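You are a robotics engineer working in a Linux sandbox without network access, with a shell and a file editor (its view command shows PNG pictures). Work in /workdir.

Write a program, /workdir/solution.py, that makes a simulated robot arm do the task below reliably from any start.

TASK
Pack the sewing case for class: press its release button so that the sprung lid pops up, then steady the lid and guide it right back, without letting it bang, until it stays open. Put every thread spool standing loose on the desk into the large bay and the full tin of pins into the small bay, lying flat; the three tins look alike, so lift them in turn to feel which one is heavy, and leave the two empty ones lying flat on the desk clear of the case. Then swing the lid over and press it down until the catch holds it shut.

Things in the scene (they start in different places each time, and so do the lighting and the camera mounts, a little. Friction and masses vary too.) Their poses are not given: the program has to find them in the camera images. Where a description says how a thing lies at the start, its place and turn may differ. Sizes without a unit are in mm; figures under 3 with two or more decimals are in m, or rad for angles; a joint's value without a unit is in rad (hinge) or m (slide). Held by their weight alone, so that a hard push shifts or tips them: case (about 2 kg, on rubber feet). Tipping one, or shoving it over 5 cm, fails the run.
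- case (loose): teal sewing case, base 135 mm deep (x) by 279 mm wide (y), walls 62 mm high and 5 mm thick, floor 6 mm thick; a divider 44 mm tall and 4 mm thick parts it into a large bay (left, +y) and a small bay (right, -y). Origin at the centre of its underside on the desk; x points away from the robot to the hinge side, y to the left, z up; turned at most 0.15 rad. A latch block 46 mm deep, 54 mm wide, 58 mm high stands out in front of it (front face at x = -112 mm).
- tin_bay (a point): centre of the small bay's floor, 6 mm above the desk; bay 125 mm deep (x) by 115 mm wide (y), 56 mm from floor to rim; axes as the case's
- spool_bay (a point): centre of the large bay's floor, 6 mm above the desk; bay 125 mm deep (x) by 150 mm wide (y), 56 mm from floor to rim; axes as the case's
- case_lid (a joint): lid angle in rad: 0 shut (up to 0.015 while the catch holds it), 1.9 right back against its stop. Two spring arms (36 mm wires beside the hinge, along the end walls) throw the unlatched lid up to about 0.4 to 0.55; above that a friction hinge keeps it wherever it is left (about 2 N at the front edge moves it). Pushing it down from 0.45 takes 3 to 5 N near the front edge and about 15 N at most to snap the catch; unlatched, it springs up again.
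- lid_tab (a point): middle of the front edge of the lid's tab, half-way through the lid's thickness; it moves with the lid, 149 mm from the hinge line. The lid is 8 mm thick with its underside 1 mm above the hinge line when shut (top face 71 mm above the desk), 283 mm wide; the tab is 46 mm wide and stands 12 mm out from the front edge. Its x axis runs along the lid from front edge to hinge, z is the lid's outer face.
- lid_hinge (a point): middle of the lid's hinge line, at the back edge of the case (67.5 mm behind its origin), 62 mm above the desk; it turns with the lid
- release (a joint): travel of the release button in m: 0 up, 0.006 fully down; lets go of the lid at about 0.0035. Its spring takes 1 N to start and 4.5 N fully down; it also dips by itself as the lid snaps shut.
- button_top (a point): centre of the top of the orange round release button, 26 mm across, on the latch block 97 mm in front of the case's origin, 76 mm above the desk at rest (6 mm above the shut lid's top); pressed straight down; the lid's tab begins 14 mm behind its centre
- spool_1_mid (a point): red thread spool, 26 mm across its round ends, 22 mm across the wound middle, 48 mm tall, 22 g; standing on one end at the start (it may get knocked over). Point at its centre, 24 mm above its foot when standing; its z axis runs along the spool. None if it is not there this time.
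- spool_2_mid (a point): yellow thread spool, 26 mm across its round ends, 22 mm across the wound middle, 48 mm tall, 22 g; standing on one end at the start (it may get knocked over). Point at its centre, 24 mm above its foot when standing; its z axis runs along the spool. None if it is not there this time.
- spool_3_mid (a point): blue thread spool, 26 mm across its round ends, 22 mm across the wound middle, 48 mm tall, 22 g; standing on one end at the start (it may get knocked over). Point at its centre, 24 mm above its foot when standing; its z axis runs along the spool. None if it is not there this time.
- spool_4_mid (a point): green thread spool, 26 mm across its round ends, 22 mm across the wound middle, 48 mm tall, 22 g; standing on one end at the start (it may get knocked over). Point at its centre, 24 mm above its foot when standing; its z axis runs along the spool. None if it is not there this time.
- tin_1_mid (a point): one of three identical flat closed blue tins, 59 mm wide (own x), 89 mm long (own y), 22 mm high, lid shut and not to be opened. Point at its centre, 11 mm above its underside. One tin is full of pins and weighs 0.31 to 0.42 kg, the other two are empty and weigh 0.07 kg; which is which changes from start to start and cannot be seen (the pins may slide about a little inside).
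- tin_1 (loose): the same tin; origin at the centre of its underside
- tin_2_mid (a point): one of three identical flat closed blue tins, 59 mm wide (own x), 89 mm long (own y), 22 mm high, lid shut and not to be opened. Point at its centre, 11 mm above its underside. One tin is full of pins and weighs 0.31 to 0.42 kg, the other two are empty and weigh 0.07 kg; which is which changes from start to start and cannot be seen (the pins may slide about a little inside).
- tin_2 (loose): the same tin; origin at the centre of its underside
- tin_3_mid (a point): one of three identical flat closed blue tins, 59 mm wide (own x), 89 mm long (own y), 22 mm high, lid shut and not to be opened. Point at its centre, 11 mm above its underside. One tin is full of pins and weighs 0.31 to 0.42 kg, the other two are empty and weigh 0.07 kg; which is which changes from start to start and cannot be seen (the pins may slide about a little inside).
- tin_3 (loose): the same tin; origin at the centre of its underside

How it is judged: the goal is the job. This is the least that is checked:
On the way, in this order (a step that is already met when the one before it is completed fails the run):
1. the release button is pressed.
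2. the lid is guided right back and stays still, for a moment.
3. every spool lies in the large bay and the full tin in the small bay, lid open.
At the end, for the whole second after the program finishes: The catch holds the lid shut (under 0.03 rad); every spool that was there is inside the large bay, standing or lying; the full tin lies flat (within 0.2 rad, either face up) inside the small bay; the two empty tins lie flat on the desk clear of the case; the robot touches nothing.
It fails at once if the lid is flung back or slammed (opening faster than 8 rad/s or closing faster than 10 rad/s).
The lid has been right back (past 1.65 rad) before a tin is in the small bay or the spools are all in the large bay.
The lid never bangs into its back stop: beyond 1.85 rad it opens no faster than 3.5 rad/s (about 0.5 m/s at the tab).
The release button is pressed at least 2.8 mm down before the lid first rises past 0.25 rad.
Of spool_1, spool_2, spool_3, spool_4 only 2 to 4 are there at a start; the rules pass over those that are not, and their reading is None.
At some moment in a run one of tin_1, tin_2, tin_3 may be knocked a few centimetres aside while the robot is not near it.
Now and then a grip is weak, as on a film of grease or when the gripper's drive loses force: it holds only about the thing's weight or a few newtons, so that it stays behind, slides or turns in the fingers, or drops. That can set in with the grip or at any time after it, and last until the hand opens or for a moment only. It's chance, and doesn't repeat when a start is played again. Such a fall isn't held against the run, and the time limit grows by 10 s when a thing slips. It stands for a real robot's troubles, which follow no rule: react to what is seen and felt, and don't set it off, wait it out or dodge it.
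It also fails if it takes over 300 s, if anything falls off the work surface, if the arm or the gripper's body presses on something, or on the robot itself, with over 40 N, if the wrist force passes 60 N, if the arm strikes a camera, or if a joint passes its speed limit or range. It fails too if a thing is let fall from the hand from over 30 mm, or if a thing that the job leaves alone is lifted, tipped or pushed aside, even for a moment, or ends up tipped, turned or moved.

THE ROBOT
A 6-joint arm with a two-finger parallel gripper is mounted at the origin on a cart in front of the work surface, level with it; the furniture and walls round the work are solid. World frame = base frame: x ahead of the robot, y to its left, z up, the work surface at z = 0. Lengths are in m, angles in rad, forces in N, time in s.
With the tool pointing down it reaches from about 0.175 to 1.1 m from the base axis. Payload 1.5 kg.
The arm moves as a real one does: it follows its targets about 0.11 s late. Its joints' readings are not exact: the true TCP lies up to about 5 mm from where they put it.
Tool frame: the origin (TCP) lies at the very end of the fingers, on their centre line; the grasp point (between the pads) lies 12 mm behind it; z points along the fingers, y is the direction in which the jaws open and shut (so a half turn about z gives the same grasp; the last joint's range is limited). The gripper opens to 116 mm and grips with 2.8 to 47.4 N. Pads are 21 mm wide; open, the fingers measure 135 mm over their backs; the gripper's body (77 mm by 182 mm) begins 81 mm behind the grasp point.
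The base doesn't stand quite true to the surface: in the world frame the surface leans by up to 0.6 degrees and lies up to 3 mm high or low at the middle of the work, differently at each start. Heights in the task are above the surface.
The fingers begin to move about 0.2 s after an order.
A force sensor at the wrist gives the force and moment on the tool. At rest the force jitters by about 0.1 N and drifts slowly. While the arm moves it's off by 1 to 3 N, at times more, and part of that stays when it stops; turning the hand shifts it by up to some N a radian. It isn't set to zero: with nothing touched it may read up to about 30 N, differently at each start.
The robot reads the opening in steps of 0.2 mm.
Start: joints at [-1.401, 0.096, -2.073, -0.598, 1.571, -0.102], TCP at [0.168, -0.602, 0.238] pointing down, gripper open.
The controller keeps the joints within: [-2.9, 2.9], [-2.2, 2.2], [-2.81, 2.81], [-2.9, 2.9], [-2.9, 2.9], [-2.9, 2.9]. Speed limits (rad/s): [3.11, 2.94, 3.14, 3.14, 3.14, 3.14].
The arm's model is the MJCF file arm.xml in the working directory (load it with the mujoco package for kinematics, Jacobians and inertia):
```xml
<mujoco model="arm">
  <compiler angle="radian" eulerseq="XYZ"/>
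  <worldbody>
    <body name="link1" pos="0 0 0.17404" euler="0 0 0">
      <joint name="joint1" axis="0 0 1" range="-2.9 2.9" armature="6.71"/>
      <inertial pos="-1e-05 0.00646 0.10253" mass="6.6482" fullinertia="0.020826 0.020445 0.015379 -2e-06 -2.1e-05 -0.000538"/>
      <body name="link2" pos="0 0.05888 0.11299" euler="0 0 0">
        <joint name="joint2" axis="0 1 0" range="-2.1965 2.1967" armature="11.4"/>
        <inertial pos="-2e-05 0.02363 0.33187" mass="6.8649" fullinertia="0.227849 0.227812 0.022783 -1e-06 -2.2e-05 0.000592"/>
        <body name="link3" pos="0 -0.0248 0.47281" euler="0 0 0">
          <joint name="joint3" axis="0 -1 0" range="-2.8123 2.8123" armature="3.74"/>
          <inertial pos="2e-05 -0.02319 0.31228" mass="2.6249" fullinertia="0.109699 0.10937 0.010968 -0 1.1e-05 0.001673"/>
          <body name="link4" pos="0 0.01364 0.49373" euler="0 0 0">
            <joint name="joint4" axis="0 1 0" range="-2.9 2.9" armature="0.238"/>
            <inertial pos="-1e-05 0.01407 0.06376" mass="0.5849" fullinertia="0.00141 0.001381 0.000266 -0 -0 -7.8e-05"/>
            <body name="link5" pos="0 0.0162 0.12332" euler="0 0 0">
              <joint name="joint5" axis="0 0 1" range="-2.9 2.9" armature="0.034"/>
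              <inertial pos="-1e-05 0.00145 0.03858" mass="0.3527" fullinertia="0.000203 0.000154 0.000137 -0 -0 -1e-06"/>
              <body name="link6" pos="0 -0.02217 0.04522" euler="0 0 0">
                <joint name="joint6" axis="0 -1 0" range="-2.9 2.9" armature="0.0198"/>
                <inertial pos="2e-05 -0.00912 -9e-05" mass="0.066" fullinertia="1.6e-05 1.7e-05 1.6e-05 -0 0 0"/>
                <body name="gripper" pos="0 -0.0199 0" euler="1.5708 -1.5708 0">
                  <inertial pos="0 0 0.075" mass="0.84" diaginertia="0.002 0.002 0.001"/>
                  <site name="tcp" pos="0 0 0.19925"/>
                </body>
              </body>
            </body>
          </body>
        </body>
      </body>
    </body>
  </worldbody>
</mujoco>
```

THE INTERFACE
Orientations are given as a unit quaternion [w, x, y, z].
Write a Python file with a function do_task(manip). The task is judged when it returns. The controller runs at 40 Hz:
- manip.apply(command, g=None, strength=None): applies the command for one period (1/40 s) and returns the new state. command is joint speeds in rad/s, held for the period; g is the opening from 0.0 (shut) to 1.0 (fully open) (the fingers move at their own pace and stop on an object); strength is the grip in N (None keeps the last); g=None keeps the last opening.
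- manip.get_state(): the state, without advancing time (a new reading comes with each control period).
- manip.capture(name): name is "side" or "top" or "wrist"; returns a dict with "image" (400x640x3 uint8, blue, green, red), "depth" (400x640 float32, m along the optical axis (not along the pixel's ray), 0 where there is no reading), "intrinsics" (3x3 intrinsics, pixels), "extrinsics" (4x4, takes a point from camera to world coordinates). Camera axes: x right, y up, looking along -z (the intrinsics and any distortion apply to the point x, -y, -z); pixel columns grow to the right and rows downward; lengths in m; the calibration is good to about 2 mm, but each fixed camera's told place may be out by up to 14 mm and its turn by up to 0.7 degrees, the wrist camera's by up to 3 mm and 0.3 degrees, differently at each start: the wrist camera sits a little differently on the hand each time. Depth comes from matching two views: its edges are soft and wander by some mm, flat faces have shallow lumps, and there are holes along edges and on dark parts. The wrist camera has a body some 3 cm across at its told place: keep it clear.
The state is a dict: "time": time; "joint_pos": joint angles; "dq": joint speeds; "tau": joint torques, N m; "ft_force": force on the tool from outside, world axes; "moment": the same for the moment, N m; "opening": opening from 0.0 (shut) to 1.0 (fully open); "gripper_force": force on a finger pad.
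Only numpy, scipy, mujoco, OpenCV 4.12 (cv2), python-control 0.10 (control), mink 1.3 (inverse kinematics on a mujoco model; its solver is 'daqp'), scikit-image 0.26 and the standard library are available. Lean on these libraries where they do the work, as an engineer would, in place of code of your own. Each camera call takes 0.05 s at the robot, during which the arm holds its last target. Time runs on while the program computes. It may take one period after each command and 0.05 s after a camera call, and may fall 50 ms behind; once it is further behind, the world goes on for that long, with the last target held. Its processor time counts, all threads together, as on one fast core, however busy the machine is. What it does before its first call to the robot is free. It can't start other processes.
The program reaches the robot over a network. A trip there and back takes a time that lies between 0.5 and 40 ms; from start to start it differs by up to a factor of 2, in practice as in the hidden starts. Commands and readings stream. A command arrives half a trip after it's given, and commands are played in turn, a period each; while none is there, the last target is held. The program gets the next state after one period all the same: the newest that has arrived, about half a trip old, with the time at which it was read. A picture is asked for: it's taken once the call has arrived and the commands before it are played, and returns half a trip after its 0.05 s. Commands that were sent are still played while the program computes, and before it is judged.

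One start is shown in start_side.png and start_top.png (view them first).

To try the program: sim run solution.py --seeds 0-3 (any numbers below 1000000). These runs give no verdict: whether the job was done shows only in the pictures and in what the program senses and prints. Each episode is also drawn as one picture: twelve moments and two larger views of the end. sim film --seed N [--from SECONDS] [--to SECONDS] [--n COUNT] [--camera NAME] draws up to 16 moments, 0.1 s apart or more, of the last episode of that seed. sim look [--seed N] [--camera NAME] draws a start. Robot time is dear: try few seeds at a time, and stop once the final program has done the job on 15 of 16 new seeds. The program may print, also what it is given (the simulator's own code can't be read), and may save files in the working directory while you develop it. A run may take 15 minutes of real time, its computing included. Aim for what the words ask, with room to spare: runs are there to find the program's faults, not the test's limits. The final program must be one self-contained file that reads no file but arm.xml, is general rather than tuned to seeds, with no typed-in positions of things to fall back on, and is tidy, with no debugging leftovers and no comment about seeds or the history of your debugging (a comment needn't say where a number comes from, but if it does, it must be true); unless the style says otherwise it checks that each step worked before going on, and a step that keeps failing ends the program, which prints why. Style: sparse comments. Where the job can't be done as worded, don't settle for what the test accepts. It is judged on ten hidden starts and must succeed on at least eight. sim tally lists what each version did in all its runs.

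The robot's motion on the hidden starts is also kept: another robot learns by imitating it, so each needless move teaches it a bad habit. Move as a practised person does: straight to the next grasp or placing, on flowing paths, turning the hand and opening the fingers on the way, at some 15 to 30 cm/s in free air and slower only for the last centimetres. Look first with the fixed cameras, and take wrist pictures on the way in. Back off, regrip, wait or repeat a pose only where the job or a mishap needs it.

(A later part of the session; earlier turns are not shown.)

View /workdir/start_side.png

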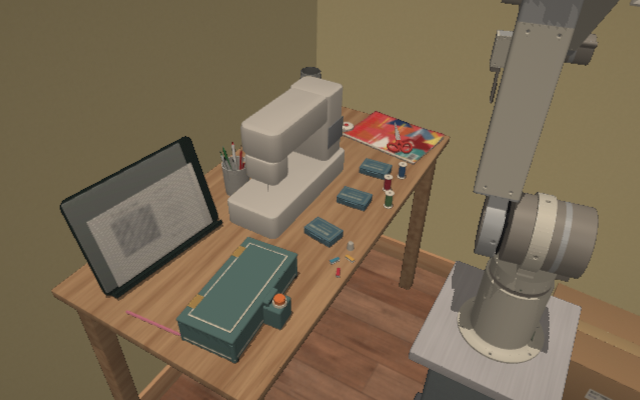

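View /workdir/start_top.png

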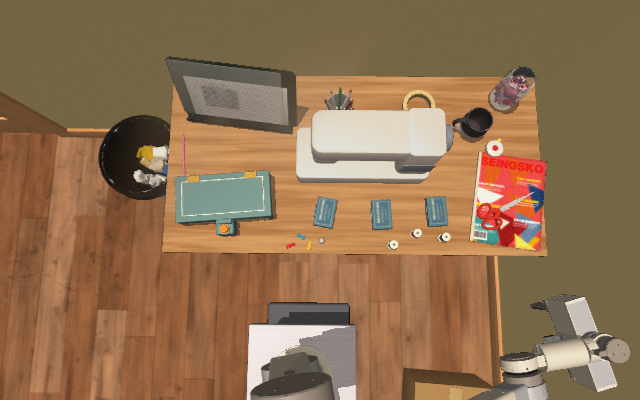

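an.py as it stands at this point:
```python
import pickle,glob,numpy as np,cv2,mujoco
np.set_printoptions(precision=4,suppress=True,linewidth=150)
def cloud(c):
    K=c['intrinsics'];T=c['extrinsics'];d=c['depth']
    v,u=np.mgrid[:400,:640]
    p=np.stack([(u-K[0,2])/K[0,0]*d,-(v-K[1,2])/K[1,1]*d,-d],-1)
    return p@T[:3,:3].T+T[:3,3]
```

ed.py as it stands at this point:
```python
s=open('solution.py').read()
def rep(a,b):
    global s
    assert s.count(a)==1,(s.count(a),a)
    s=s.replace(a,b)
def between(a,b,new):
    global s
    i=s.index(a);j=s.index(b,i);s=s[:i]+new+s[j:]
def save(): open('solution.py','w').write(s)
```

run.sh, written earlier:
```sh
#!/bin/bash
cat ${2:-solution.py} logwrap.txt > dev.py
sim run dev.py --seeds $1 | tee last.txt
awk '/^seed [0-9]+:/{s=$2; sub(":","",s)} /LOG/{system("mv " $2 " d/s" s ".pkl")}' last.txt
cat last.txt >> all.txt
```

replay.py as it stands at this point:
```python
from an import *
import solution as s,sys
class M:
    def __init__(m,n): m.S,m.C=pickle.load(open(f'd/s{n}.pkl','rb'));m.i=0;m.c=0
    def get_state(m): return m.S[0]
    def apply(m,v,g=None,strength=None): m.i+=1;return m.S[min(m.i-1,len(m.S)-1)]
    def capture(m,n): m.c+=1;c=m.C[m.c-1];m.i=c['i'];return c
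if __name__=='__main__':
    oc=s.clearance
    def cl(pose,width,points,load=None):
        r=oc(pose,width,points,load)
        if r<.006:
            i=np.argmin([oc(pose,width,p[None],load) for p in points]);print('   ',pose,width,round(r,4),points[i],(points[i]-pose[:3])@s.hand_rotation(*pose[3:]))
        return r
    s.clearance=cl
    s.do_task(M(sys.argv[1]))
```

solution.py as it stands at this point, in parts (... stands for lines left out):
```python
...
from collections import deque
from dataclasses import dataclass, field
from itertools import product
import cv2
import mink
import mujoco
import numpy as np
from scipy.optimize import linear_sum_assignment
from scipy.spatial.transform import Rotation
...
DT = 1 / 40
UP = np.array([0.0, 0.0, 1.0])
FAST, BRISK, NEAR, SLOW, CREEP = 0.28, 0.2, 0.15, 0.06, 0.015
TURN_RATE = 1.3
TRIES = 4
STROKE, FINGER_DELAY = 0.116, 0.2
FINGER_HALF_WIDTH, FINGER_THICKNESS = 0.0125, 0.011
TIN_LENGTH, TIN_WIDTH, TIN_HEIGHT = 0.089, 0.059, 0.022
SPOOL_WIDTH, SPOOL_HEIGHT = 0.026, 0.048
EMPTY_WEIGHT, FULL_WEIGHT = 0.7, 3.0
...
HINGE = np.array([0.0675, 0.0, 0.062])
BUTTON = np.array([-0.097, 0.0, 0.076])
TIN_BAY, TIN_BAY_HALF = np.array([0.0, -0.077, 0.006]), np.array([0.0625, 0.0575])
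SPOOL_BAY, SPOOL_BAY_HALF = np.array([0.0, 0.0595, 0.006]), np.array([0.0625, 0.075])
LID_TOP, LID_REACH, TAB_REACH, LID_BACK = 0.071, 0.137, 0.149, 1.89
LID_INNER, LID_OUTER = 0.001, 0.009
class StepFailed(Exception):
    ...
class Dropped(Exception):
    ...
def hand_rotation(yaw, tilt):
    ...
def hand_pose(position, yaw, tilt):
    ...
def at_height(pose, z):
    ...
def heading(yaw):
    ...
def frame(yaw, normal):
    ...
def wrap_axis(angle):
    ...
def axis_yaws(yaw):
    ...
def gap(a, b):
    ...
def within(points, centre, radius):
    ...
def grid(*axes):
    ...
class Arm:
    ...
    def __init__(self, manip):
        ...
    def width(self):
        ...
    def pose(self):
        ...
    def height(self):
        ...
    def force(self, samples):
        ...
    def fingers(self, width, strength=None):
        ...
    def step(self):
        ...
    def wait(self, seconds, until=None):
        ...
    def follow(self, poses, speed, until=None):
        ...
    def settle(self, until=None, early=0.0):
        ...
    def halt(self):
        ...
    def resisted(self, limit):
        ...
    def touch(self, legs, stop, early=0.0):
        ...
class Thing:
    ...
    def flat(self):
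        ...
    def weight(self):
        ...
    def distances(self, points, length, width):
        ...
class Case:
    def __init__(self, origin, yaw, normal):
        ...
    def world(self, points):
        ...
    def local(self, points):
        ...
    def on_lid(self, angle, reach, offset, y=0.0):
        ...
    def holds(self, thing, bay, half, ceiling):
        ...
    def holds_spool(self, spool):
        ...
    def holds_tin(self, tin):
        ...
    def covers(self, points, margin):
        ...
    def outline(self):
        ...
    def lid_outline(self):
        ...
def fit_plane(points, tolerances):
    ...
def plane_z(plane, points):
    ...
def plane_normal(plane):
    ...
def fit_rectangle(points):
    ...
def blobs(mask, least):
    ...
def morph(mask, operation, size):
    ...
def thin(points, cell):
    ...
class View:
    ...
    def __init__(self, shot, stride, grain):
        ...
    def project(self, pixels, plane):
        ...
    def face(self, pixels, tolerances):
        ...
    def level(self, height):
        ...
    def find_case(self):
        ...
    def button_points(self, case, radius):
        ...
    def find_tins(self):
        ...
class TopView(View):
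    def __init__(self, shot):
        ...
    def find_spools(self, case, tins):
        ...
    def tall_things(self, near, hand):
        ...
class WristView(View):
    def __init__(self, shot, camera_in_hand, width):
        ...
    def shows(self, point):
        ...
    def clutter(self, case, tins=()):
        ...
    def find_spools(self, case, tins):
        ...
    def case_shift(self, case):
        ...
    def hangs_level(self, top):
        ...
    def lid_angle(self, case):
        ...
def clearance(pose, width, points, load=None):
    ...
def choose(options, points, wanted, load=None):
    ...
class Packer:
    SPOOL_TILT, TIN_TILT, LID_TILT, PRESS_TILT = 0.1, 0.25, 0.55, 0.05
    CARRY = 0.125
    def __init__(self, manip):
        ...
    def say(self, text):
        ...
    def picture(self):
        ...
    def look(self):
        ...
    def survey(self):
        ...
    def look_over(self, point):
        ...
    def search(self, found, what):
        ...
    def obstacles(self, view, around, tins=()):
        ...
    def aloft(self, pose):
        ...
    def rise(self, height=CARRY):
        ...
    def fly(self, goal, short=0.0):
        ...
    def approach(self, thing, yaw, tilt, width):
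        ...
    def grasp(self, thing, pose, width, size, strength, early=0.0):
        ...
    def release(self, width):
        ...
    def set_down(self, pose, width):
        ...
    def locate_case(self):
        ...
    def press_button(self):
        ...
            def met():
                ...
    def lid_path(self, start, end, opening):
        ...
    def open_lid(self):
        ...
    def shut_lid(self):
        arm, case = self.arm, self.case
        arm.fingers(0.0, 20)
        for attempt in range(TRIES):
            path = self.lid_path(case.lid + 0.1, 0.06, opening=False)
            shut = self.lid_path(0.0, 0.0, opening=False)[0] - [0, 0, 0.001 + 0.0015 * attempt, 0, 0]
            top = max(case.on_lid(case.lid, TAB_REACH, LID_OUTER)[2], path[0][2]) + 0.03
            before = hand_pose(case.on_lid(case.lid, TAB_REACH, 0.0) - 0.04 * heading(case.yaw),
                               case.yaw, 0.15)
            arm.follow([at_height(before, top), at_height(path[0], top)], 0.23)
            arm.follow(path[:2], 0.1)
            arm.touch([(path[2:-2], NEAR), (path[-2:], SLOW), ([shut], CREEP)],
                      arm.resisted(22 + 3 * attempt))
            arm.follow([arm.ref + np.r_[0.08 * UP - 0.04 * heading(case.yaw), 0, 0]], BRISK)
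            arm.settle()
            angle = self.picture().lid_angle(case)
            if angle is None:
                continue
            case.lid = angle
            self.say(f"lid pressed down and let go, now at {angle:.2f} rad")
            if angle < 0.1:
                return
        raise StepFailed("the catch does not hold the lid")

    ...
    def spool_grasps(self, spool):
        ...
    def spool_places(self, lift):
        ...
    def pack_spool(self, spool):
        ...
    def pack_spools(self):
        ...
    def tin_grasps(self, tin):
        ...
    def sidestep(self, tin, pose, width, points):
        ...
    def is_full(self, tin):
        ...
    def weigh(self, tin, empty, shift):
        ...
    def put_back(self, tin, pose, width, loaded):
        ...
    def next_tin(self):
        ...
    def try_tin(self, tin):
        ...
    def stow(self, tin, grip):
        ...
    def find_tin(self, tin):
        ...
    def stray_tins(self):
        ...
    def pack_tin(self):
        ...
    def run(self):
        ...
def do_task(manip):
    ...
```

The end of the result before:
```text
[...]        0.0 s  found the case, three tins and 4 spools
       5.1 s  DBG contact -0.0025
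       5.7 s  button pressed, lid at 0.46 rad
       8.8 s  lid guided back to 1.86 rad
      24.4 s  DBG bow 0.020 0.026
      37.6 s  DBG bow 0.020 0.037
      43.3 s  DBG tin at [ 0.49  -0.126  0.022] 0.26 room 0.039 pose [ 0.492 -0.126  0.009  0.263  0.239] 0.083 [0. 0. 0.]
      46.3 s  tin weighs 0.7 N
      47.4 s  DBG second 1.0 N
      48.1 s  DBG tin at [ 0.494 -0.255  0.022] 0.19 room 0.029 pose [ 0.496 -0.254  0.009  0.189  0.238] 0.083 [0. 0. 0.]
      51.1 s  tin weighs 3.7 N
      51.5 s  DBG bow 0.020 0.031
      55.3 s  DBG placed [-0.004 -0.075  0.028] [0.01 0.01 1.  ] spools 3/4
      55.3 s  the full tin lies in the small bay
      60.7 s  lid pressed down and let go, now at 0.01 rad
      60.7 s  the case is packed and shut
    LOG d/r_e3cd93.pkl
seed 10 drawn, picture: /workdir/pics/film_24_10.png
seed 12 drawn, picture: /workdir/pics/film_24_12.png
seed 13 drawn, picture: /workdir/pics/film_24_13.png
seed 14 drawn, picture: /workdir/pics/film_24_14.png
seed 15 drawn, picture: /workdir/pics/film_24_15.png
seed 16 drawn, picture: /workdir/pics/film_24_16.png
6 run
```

```bash
cd /workdir; cat > pl3.py <<'E'
from an import *
import sys,matplotlib;matplotlib.use('Agg');import matplotlib.pyplot as plt
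m=mujoco.MjModel.from_xml_path('arm.xml');D=mujoco.MjData(m)
def fk(q): D.qpos[:]=q;mujoco.mj_kinematics(m,D);return D.site_xpos[0].copy()
f,ax=plt.subplots(3,4,figsize=(20,12));ax=ax.ravel()
for a,n in zip(ax,sys.argv[1:]):
    S,C=pickle.load(open(f'd/s{n}.pkl','rb'))
    g=lambda k:np.array([s[k] for s in S]);t=g('time');gf=g('gripper_force')
    P=np.array([fk(q) for q in g('joint_pos')]);Pc=np.array([fk(q) for q in S[0]['joint_pos']+np.cumsum(g('cmd'),0)/40])
    zc=P[np.argmax(gf>.25),2]
    i=np.argmax((t>20)&(g('opening')<.02)&(P[:,2]<zc+.008)&(P[:,1]>.1));k=slice(i-15,i+60);F=g('ft_force')[k]-g('ft_force')[i-60:i-40].mean(0)
    a.plot(t[k],(P[k,2]-zc+.005)*1e3,'k',t[k],(Pc[k,2]-zc+.005)*1e3,'k:',t[k],gf[k],'m',t[k],F[:,2],'g',t[k],F[:,0],'b',t[k],(P[k,0]-Pc[k,0])*1e3,'r');a.set_ylim(-15,22);a.grid();a.set_title(n)
plt.tight_layout();plt.savefig('m2.png',dpi=90)
E
python pl3.py 6 7 8 9 10 11 12 13 14 15 16 2
cat > t5.py <<'E'
from an import *
import solution as s,replay,sys,io,contextlib
o=s.WristView.case_shift
def cs(v,case):
    p=v.button_points(case,.15)
    if len(p)>5:
        q=v.points;k=(np.linalg.norm(q-case.world(s.BUTTON),axis=2)<.011)
        print('B',len(p),s.fit_rectangle(p)[1:3],np.median(v.saturation[k]),np.median(v.hue[k]),file=sys.stderr)
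    return o(v,case)
s.WristView.case_shift=cs
for n in (12,14,15,16):
  with contextlib.redirect_stdout(io.StringIO()): s.do_task(replay.M(n))
E
python t5.py
```

View /workdir/m2.png

```text
numpy/_core/fromnumeric.py:3860: RuntimeWarning: Mean of empty slice.
  return _methods._mean(a, axis=axis, dtype=dtype,
numpy/_core/_methods.py:144: RuntimeWarning: invalid value encountered in scalar divide
  ret = ret.dtype.type(ret / rcount)
B 15 (0.017345577239990233, 0.0019892748594284057) nan nan
B 200 (0.024179914474487304, 0.02074589920043945) 242.0 14.0
B 127 (0.031314319610595706, 0.01605934715270996) 230.0 13.5
B 142 (0.029907991409301758, 0.018388290405273438) 229.0 13.0
B 140 (0.020695106506347656, 0.014517970085144043) 221.0 16.0
B 9 (0.008927476882934571, 0.003020359754562378) 227.5 12.0
B 156 (0.027130762100219728, 0.018722394943237304) 216.5 12.0
B 111 (0.03304357147216797, 0.014247554779052735) 216.0 12.0
B 49 (0.025632259368896484, 0.007687928676605224) 218.0 12.0
B 100 (0.025131046295166017, 0.013146429061889649) 214.5 12.0
```

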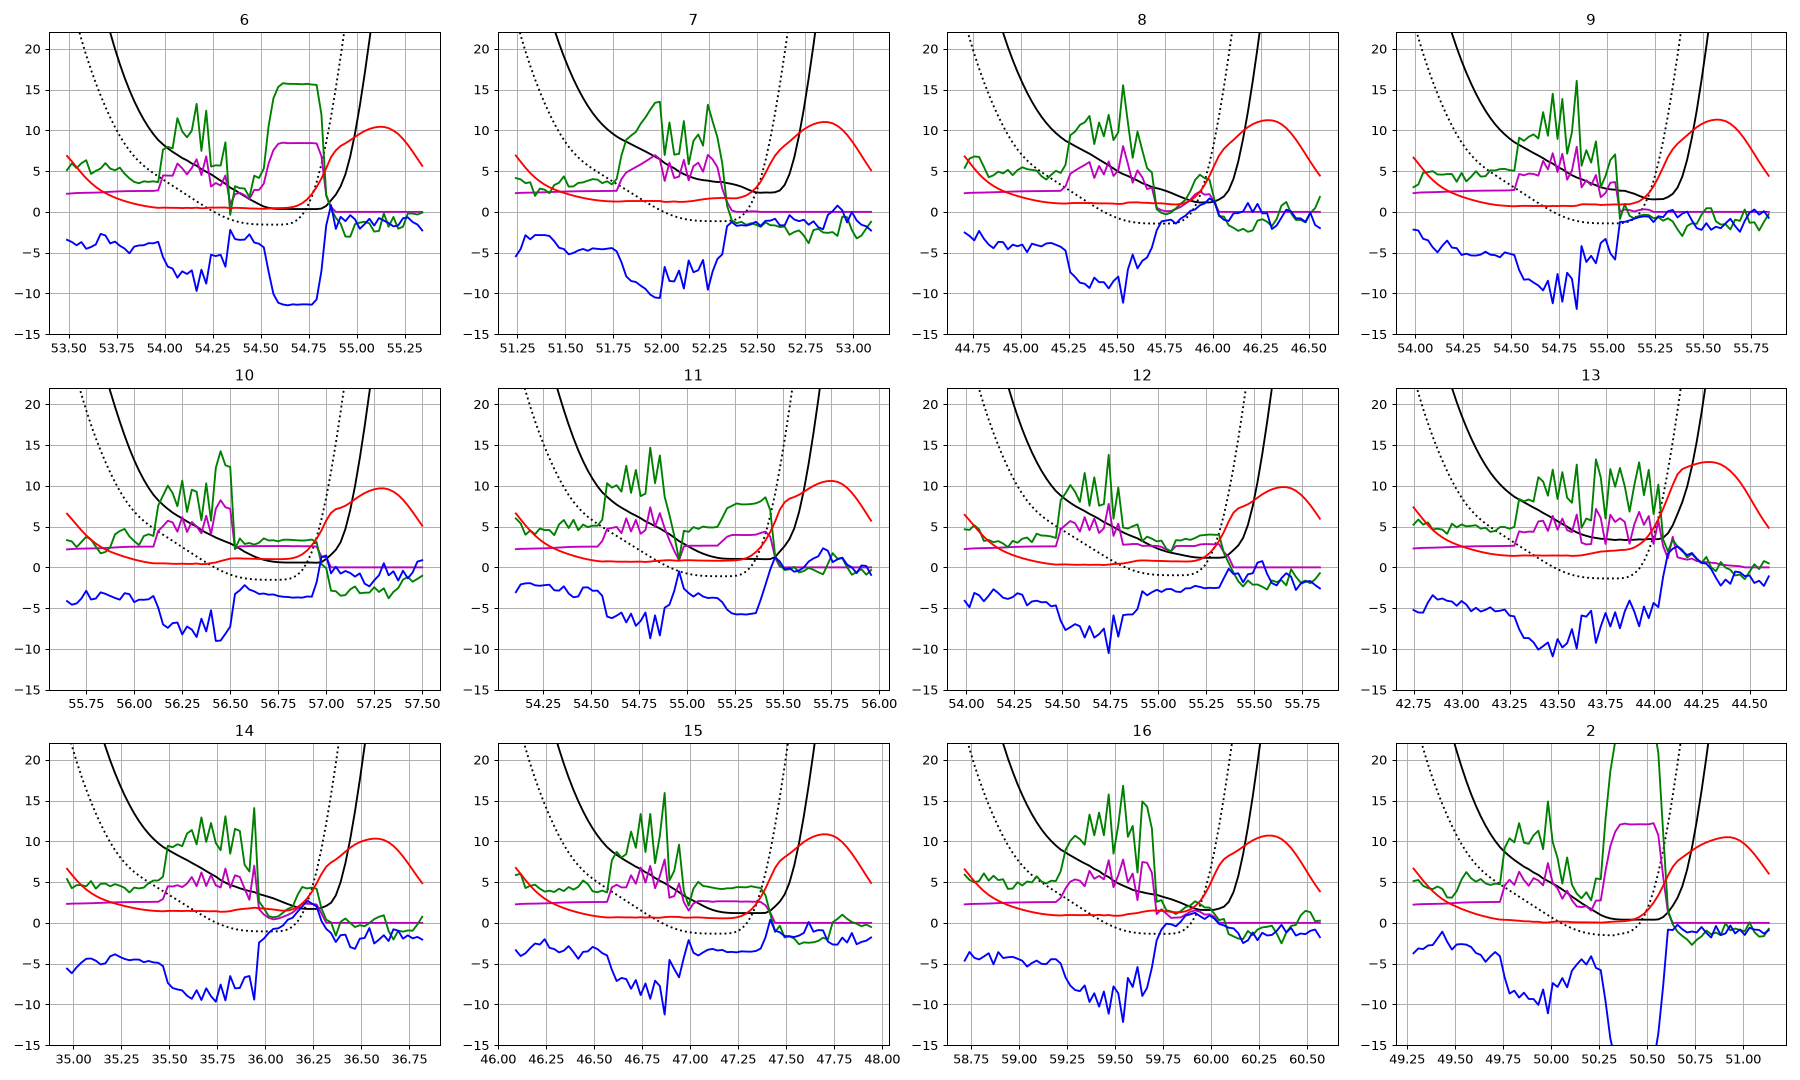

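```bash
cd /workdir; python - <<'E'
from ed import *
rep('''opening=False)[0] - [0, 0, 0.001 + 0.0015 * attempt, 0, 0]
''','''opening=False)[0]
''')
rep('''            arm.touch([(path[2:-2], NEAR), (path[-2:], SLOW), ([shut], CREEP)],
                      arm.resisted(22 + 3 * attempt))
''','''            # The arm yields under load, so the press ends on the height it reports.
            bottomed, low = arm.resisted(24 + 2 * attempt), shut[2] + 0.0015 - 0.001 * attempt
            arm.touch([(path[2:-2], NEAR), (path[-2:], SLOW), ([at_height(shut, low - 0.009)], CREEP)],
                      lambda: arm.height() < low or bottomed())
''')
save()
E
cat > inj.sh <<'E'
#!/bin/bash
# seed kind(spool|tin) condition mode
cat solution.py > inj_$1.py
cat >> inj_$1.py <<F

_step=Arm.step
_st={'n':0}
_P=[]
_init=Packer.__init__
def _i(self,m): _init(self,m); _P.append(self)
Packer.__init__=_i
def _s(self):
    want=SPOOL_WIDTH if '$2'=='spool' else TIN_WIDTH
    if _st['n']==0 and self.held_width==want:
        x,y,z=_P[0].case.local(self.pose[:3])
        if $3: _st['n']=1; print('INJECT',self.state['time'],x,y,z)
    if 0<_st['n']<=$5:
        _st['n']+=1; o,f=self.opening,self.strength
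        if '$4'=='open': self.opening=(want+.008)/STROKE
        else: self.strength=$4 if '$4'!='open' else 0
        try: _step(self)
        finally: self.opening,self.strength=o,f
    else: _step(self)
Arm.step=_s
F
./run.sh $1 inj_$1.py | grep -v "DBG shift\|DBG   place\|contact"; rm inj_$1.py
E
chmod +x inj.sh; ./inj.sh 14 spool "z>.05" open 8; ./inj.sh 15 spool "y>-.17" open 8;  ./inj.sh 13 tin "z>.11" open 8; ./inj.sh 3 tin "y>-.2 and z>.05" open 8
```

```text
seed 14: ran (43.06 s)
  peaks (forces smoothed over 0.04 s; joint_speed as a share of its limit): {'wrist_N': 34.12, 'joint_speed': 0.62}
  printed:
       0.0 s  found the case, three tins and 2 spools
       5.5 s  button pressed, lid at 0.47 rad
       8.5 s  lid guided back to 1.87 rad
       9.8 s  DBG spool at [ 0.426 -0.137  0.043] lying False room 0.012 yaw 0.09
    INJECT 11.8333 -0.09547858668008101 -0.3368051639376558 0.05350544436339495
      12.5 s  the spool slipped out
      13.7 s  DBG spool at [ 0.426 -0.161  0.044] lying False room 0.011 yaw -1.11
      19.8 s  spool 1 set in the large bay
      22.5 s  DBG spool at [ 0.39  -0.369  0.044] lying False room 0.024 yaw 0.09
      28.5 s  spool 2 set in the large bay
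      29.8 s  DBG tin at [ 0.495 -0.047  0.018] 0.10 room 0.039 pose [ 0.497 -0.047  0.005  0.098  0.248] 0.083 [0. 0. 0.]
      32.8 s  tin weighs 4.1 N
      36.3 s  DBG placed [-0.001 -0.078  0.028] [-0.  0.  1.] spools 2/2
      36.3 s  the full tin lies in the small bay
      41.7 s  lid pressed down and let go, now at 0.01 rad
      41.7 s  the case is packed and shut
    LOG d/r_be1e16.pkl
seed 14 drawn, picture: /workdir/pics/film_25_14.png
1 run
seed 15: ran (52.86 s)
  peaks (forces smoothed over 0.04 s; joint_speed as a share of its limit): {'wrist_N': 39.07, 'joint_speed': 0.55}
  printed:
       0.0 s  found the case, three tins and 2 spools
       5.9 s  button pressed, lid at 0.46 rad
       8.9 s  lid guided back to 1.87 rad
      10.2 s  DBG spool at [ 0.424 -0.114  0.04 ] lying False room 0.019 yaw -0.01
    INJECT 13.2917 -0.04694441521054991 -0.16417703157198751 0.1261532147918961
      13.9 s  the spool slipped out
      16.4 s  DBG spool at [ 0.4   -0.246  0.039] lying False room 0.036 yaw -0.01
      22.4 s  spool 1 set in the large bay
      23.2 s  DBG spool at [0.46  0.194 0.049] lying False room 0.006 yaw -0.01
      27.1 s  spool 2 set in the large bay
      28.5 s  DBG tin at [ 0.497 -0.056  0.015] -0.23 room 0.042 pose [ 0.499 -0.056  0.002 -0.23   0.241] 0.083 [0. 0. 0.]
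      31.5 s  tin weighs 0.9 N
      32.6 s  DBG second 0.5 N
      33.5 s  DBG tin at [ 0.493 -0.214  0.014] -0.09 room 0.050 pose [ 0.495 -0.214  0.001 -0.089  0.242] 0.083 [0. 0. 0.]
      36.4 s  tin weighs 0.5 N
      37.5 s  DBG second 0.7 N
      38.4 s  DBG tin at [ 0.468 -0.379  0.013] -0.21 room 0.076 pose [ 0.47  -0.379 -0.    -0.213  0.241] 0.083 [0. 0. 0.]
      41.4 s  tin weighs 3.7 N
      46.2 s  DBG placed [-0.001 -0.074  0.028] [ 0.01 -0.01  1.  ] spools 2/2
      46.2 s  the full tin lies in the small bay
      51.5 s  lid pressed down and let go, now at 0.00 rad
      51.5 s  the case is packed and shut
    LOG d/r_161cac.pkl
seed 15 drawn, picture: /workdir/pics/film_26_15.png
1 run
seed 13: ran (44.08 s)
  peaks (forces smoothed over 0.04 s; joint_speed as a share of its limit): {'wrist_N': 4.75, 'joint_speed': 0.6}
  printed:
       0.0 s  found the case, three tins and 3 spools
       5.7 s  button pressed, lid at 0.46 rad
       8.7 s  lid guided back to 1.87 rad
      10.0 s  DBG spool at [ 0.404 -0.132  0.045] lying False room 0.031 yaw 0.10
      15.4 s  spool 1 set in the large bay
      17.6 s  DBG spool at [ 0.399 -0.207  0.045] lying False room 0.033 yaw 0.10
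      23.0 s  spool 2 set in the large bay
      25.2 s  DBG spool at [ 0.414 -0.301  0.044] lying False room 0.029 yaw 0.10
      31.1 s  spool 3 set in the large bay
      32.7 s  DBG tin at [ 0.495 -0.092  0.019] 0.29 room 0.036 pose [ 0.496 -0.091  0.006  0.295  0.241] 0.083 [0. 0. 0.]
      35.7 s  tin weighs 3.8 N
    INJECT 36.45 -0.09453175196476546 -0.26627111420419103 0.11329590668844504
      37.2 s  the tin slipped out
      37.2 s  DBG find tin
      42.7 s  stopped: a tin is nowhere to be seen
    LOG d/r_6f036c.pkl
seed 13 drawn, picture: /workdir/pics/film_27_13.png
1 run
seed 3: ran (39.63 s)
  peaks (forces smoothed over 0.04 s; joint_speed as a share of its limit): {'wrist_N': 34.18, 'joint_speed': 0.58}
  printed:
       0.0 s  found the case, three tins and 2 spools
       5.8 s  button pressed, lid at 0.45 rad
       8.9 s  lid guided back to 1.87 rad
      10.7 s  DBG spool at [ 0.385 -0.307  0.039] lying False room 0.026 yaw 0.01
      16.7 s  spool 1 set in the large bay
      17.1 s  DBG bow 0.020 0.036
      19.7 s  DBG spool at [ 0.459 -0.449  0.039] lying False room 0.025 yaw 0.01
      25.9 s  spool 2 set in the large bay
      27.0 s  DBG tin at [ 0.492 -0.025  0.015] -0.17 room 0.021 pose [ 0.494 -0.025  0.002 -0.167  0.254] 0.083 [0. 0. 0.]
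      30.1 s  tin weighs 2.8 N
    INJECT 30.925 -0.03475960275462833 -0.198540579073043 0.12230461166107987
      31.7 s  the tin slipped out
      31.7 s  DBG find tin
      32.7 s  DBG tin moved [0.531 0.113 0.015] [0.544 0.126 0.022] -0.45
      32.7 s  the full tin lies in the small bay
      38.2 s  lid pressed down and let go, now at -0.00 rad
      38.2 s  the case is packed and shut
    LOG d/r_f38e4f.pkl
seed 3 drawn, picture: /workdir/pics/film_28_3.png
1 run
```

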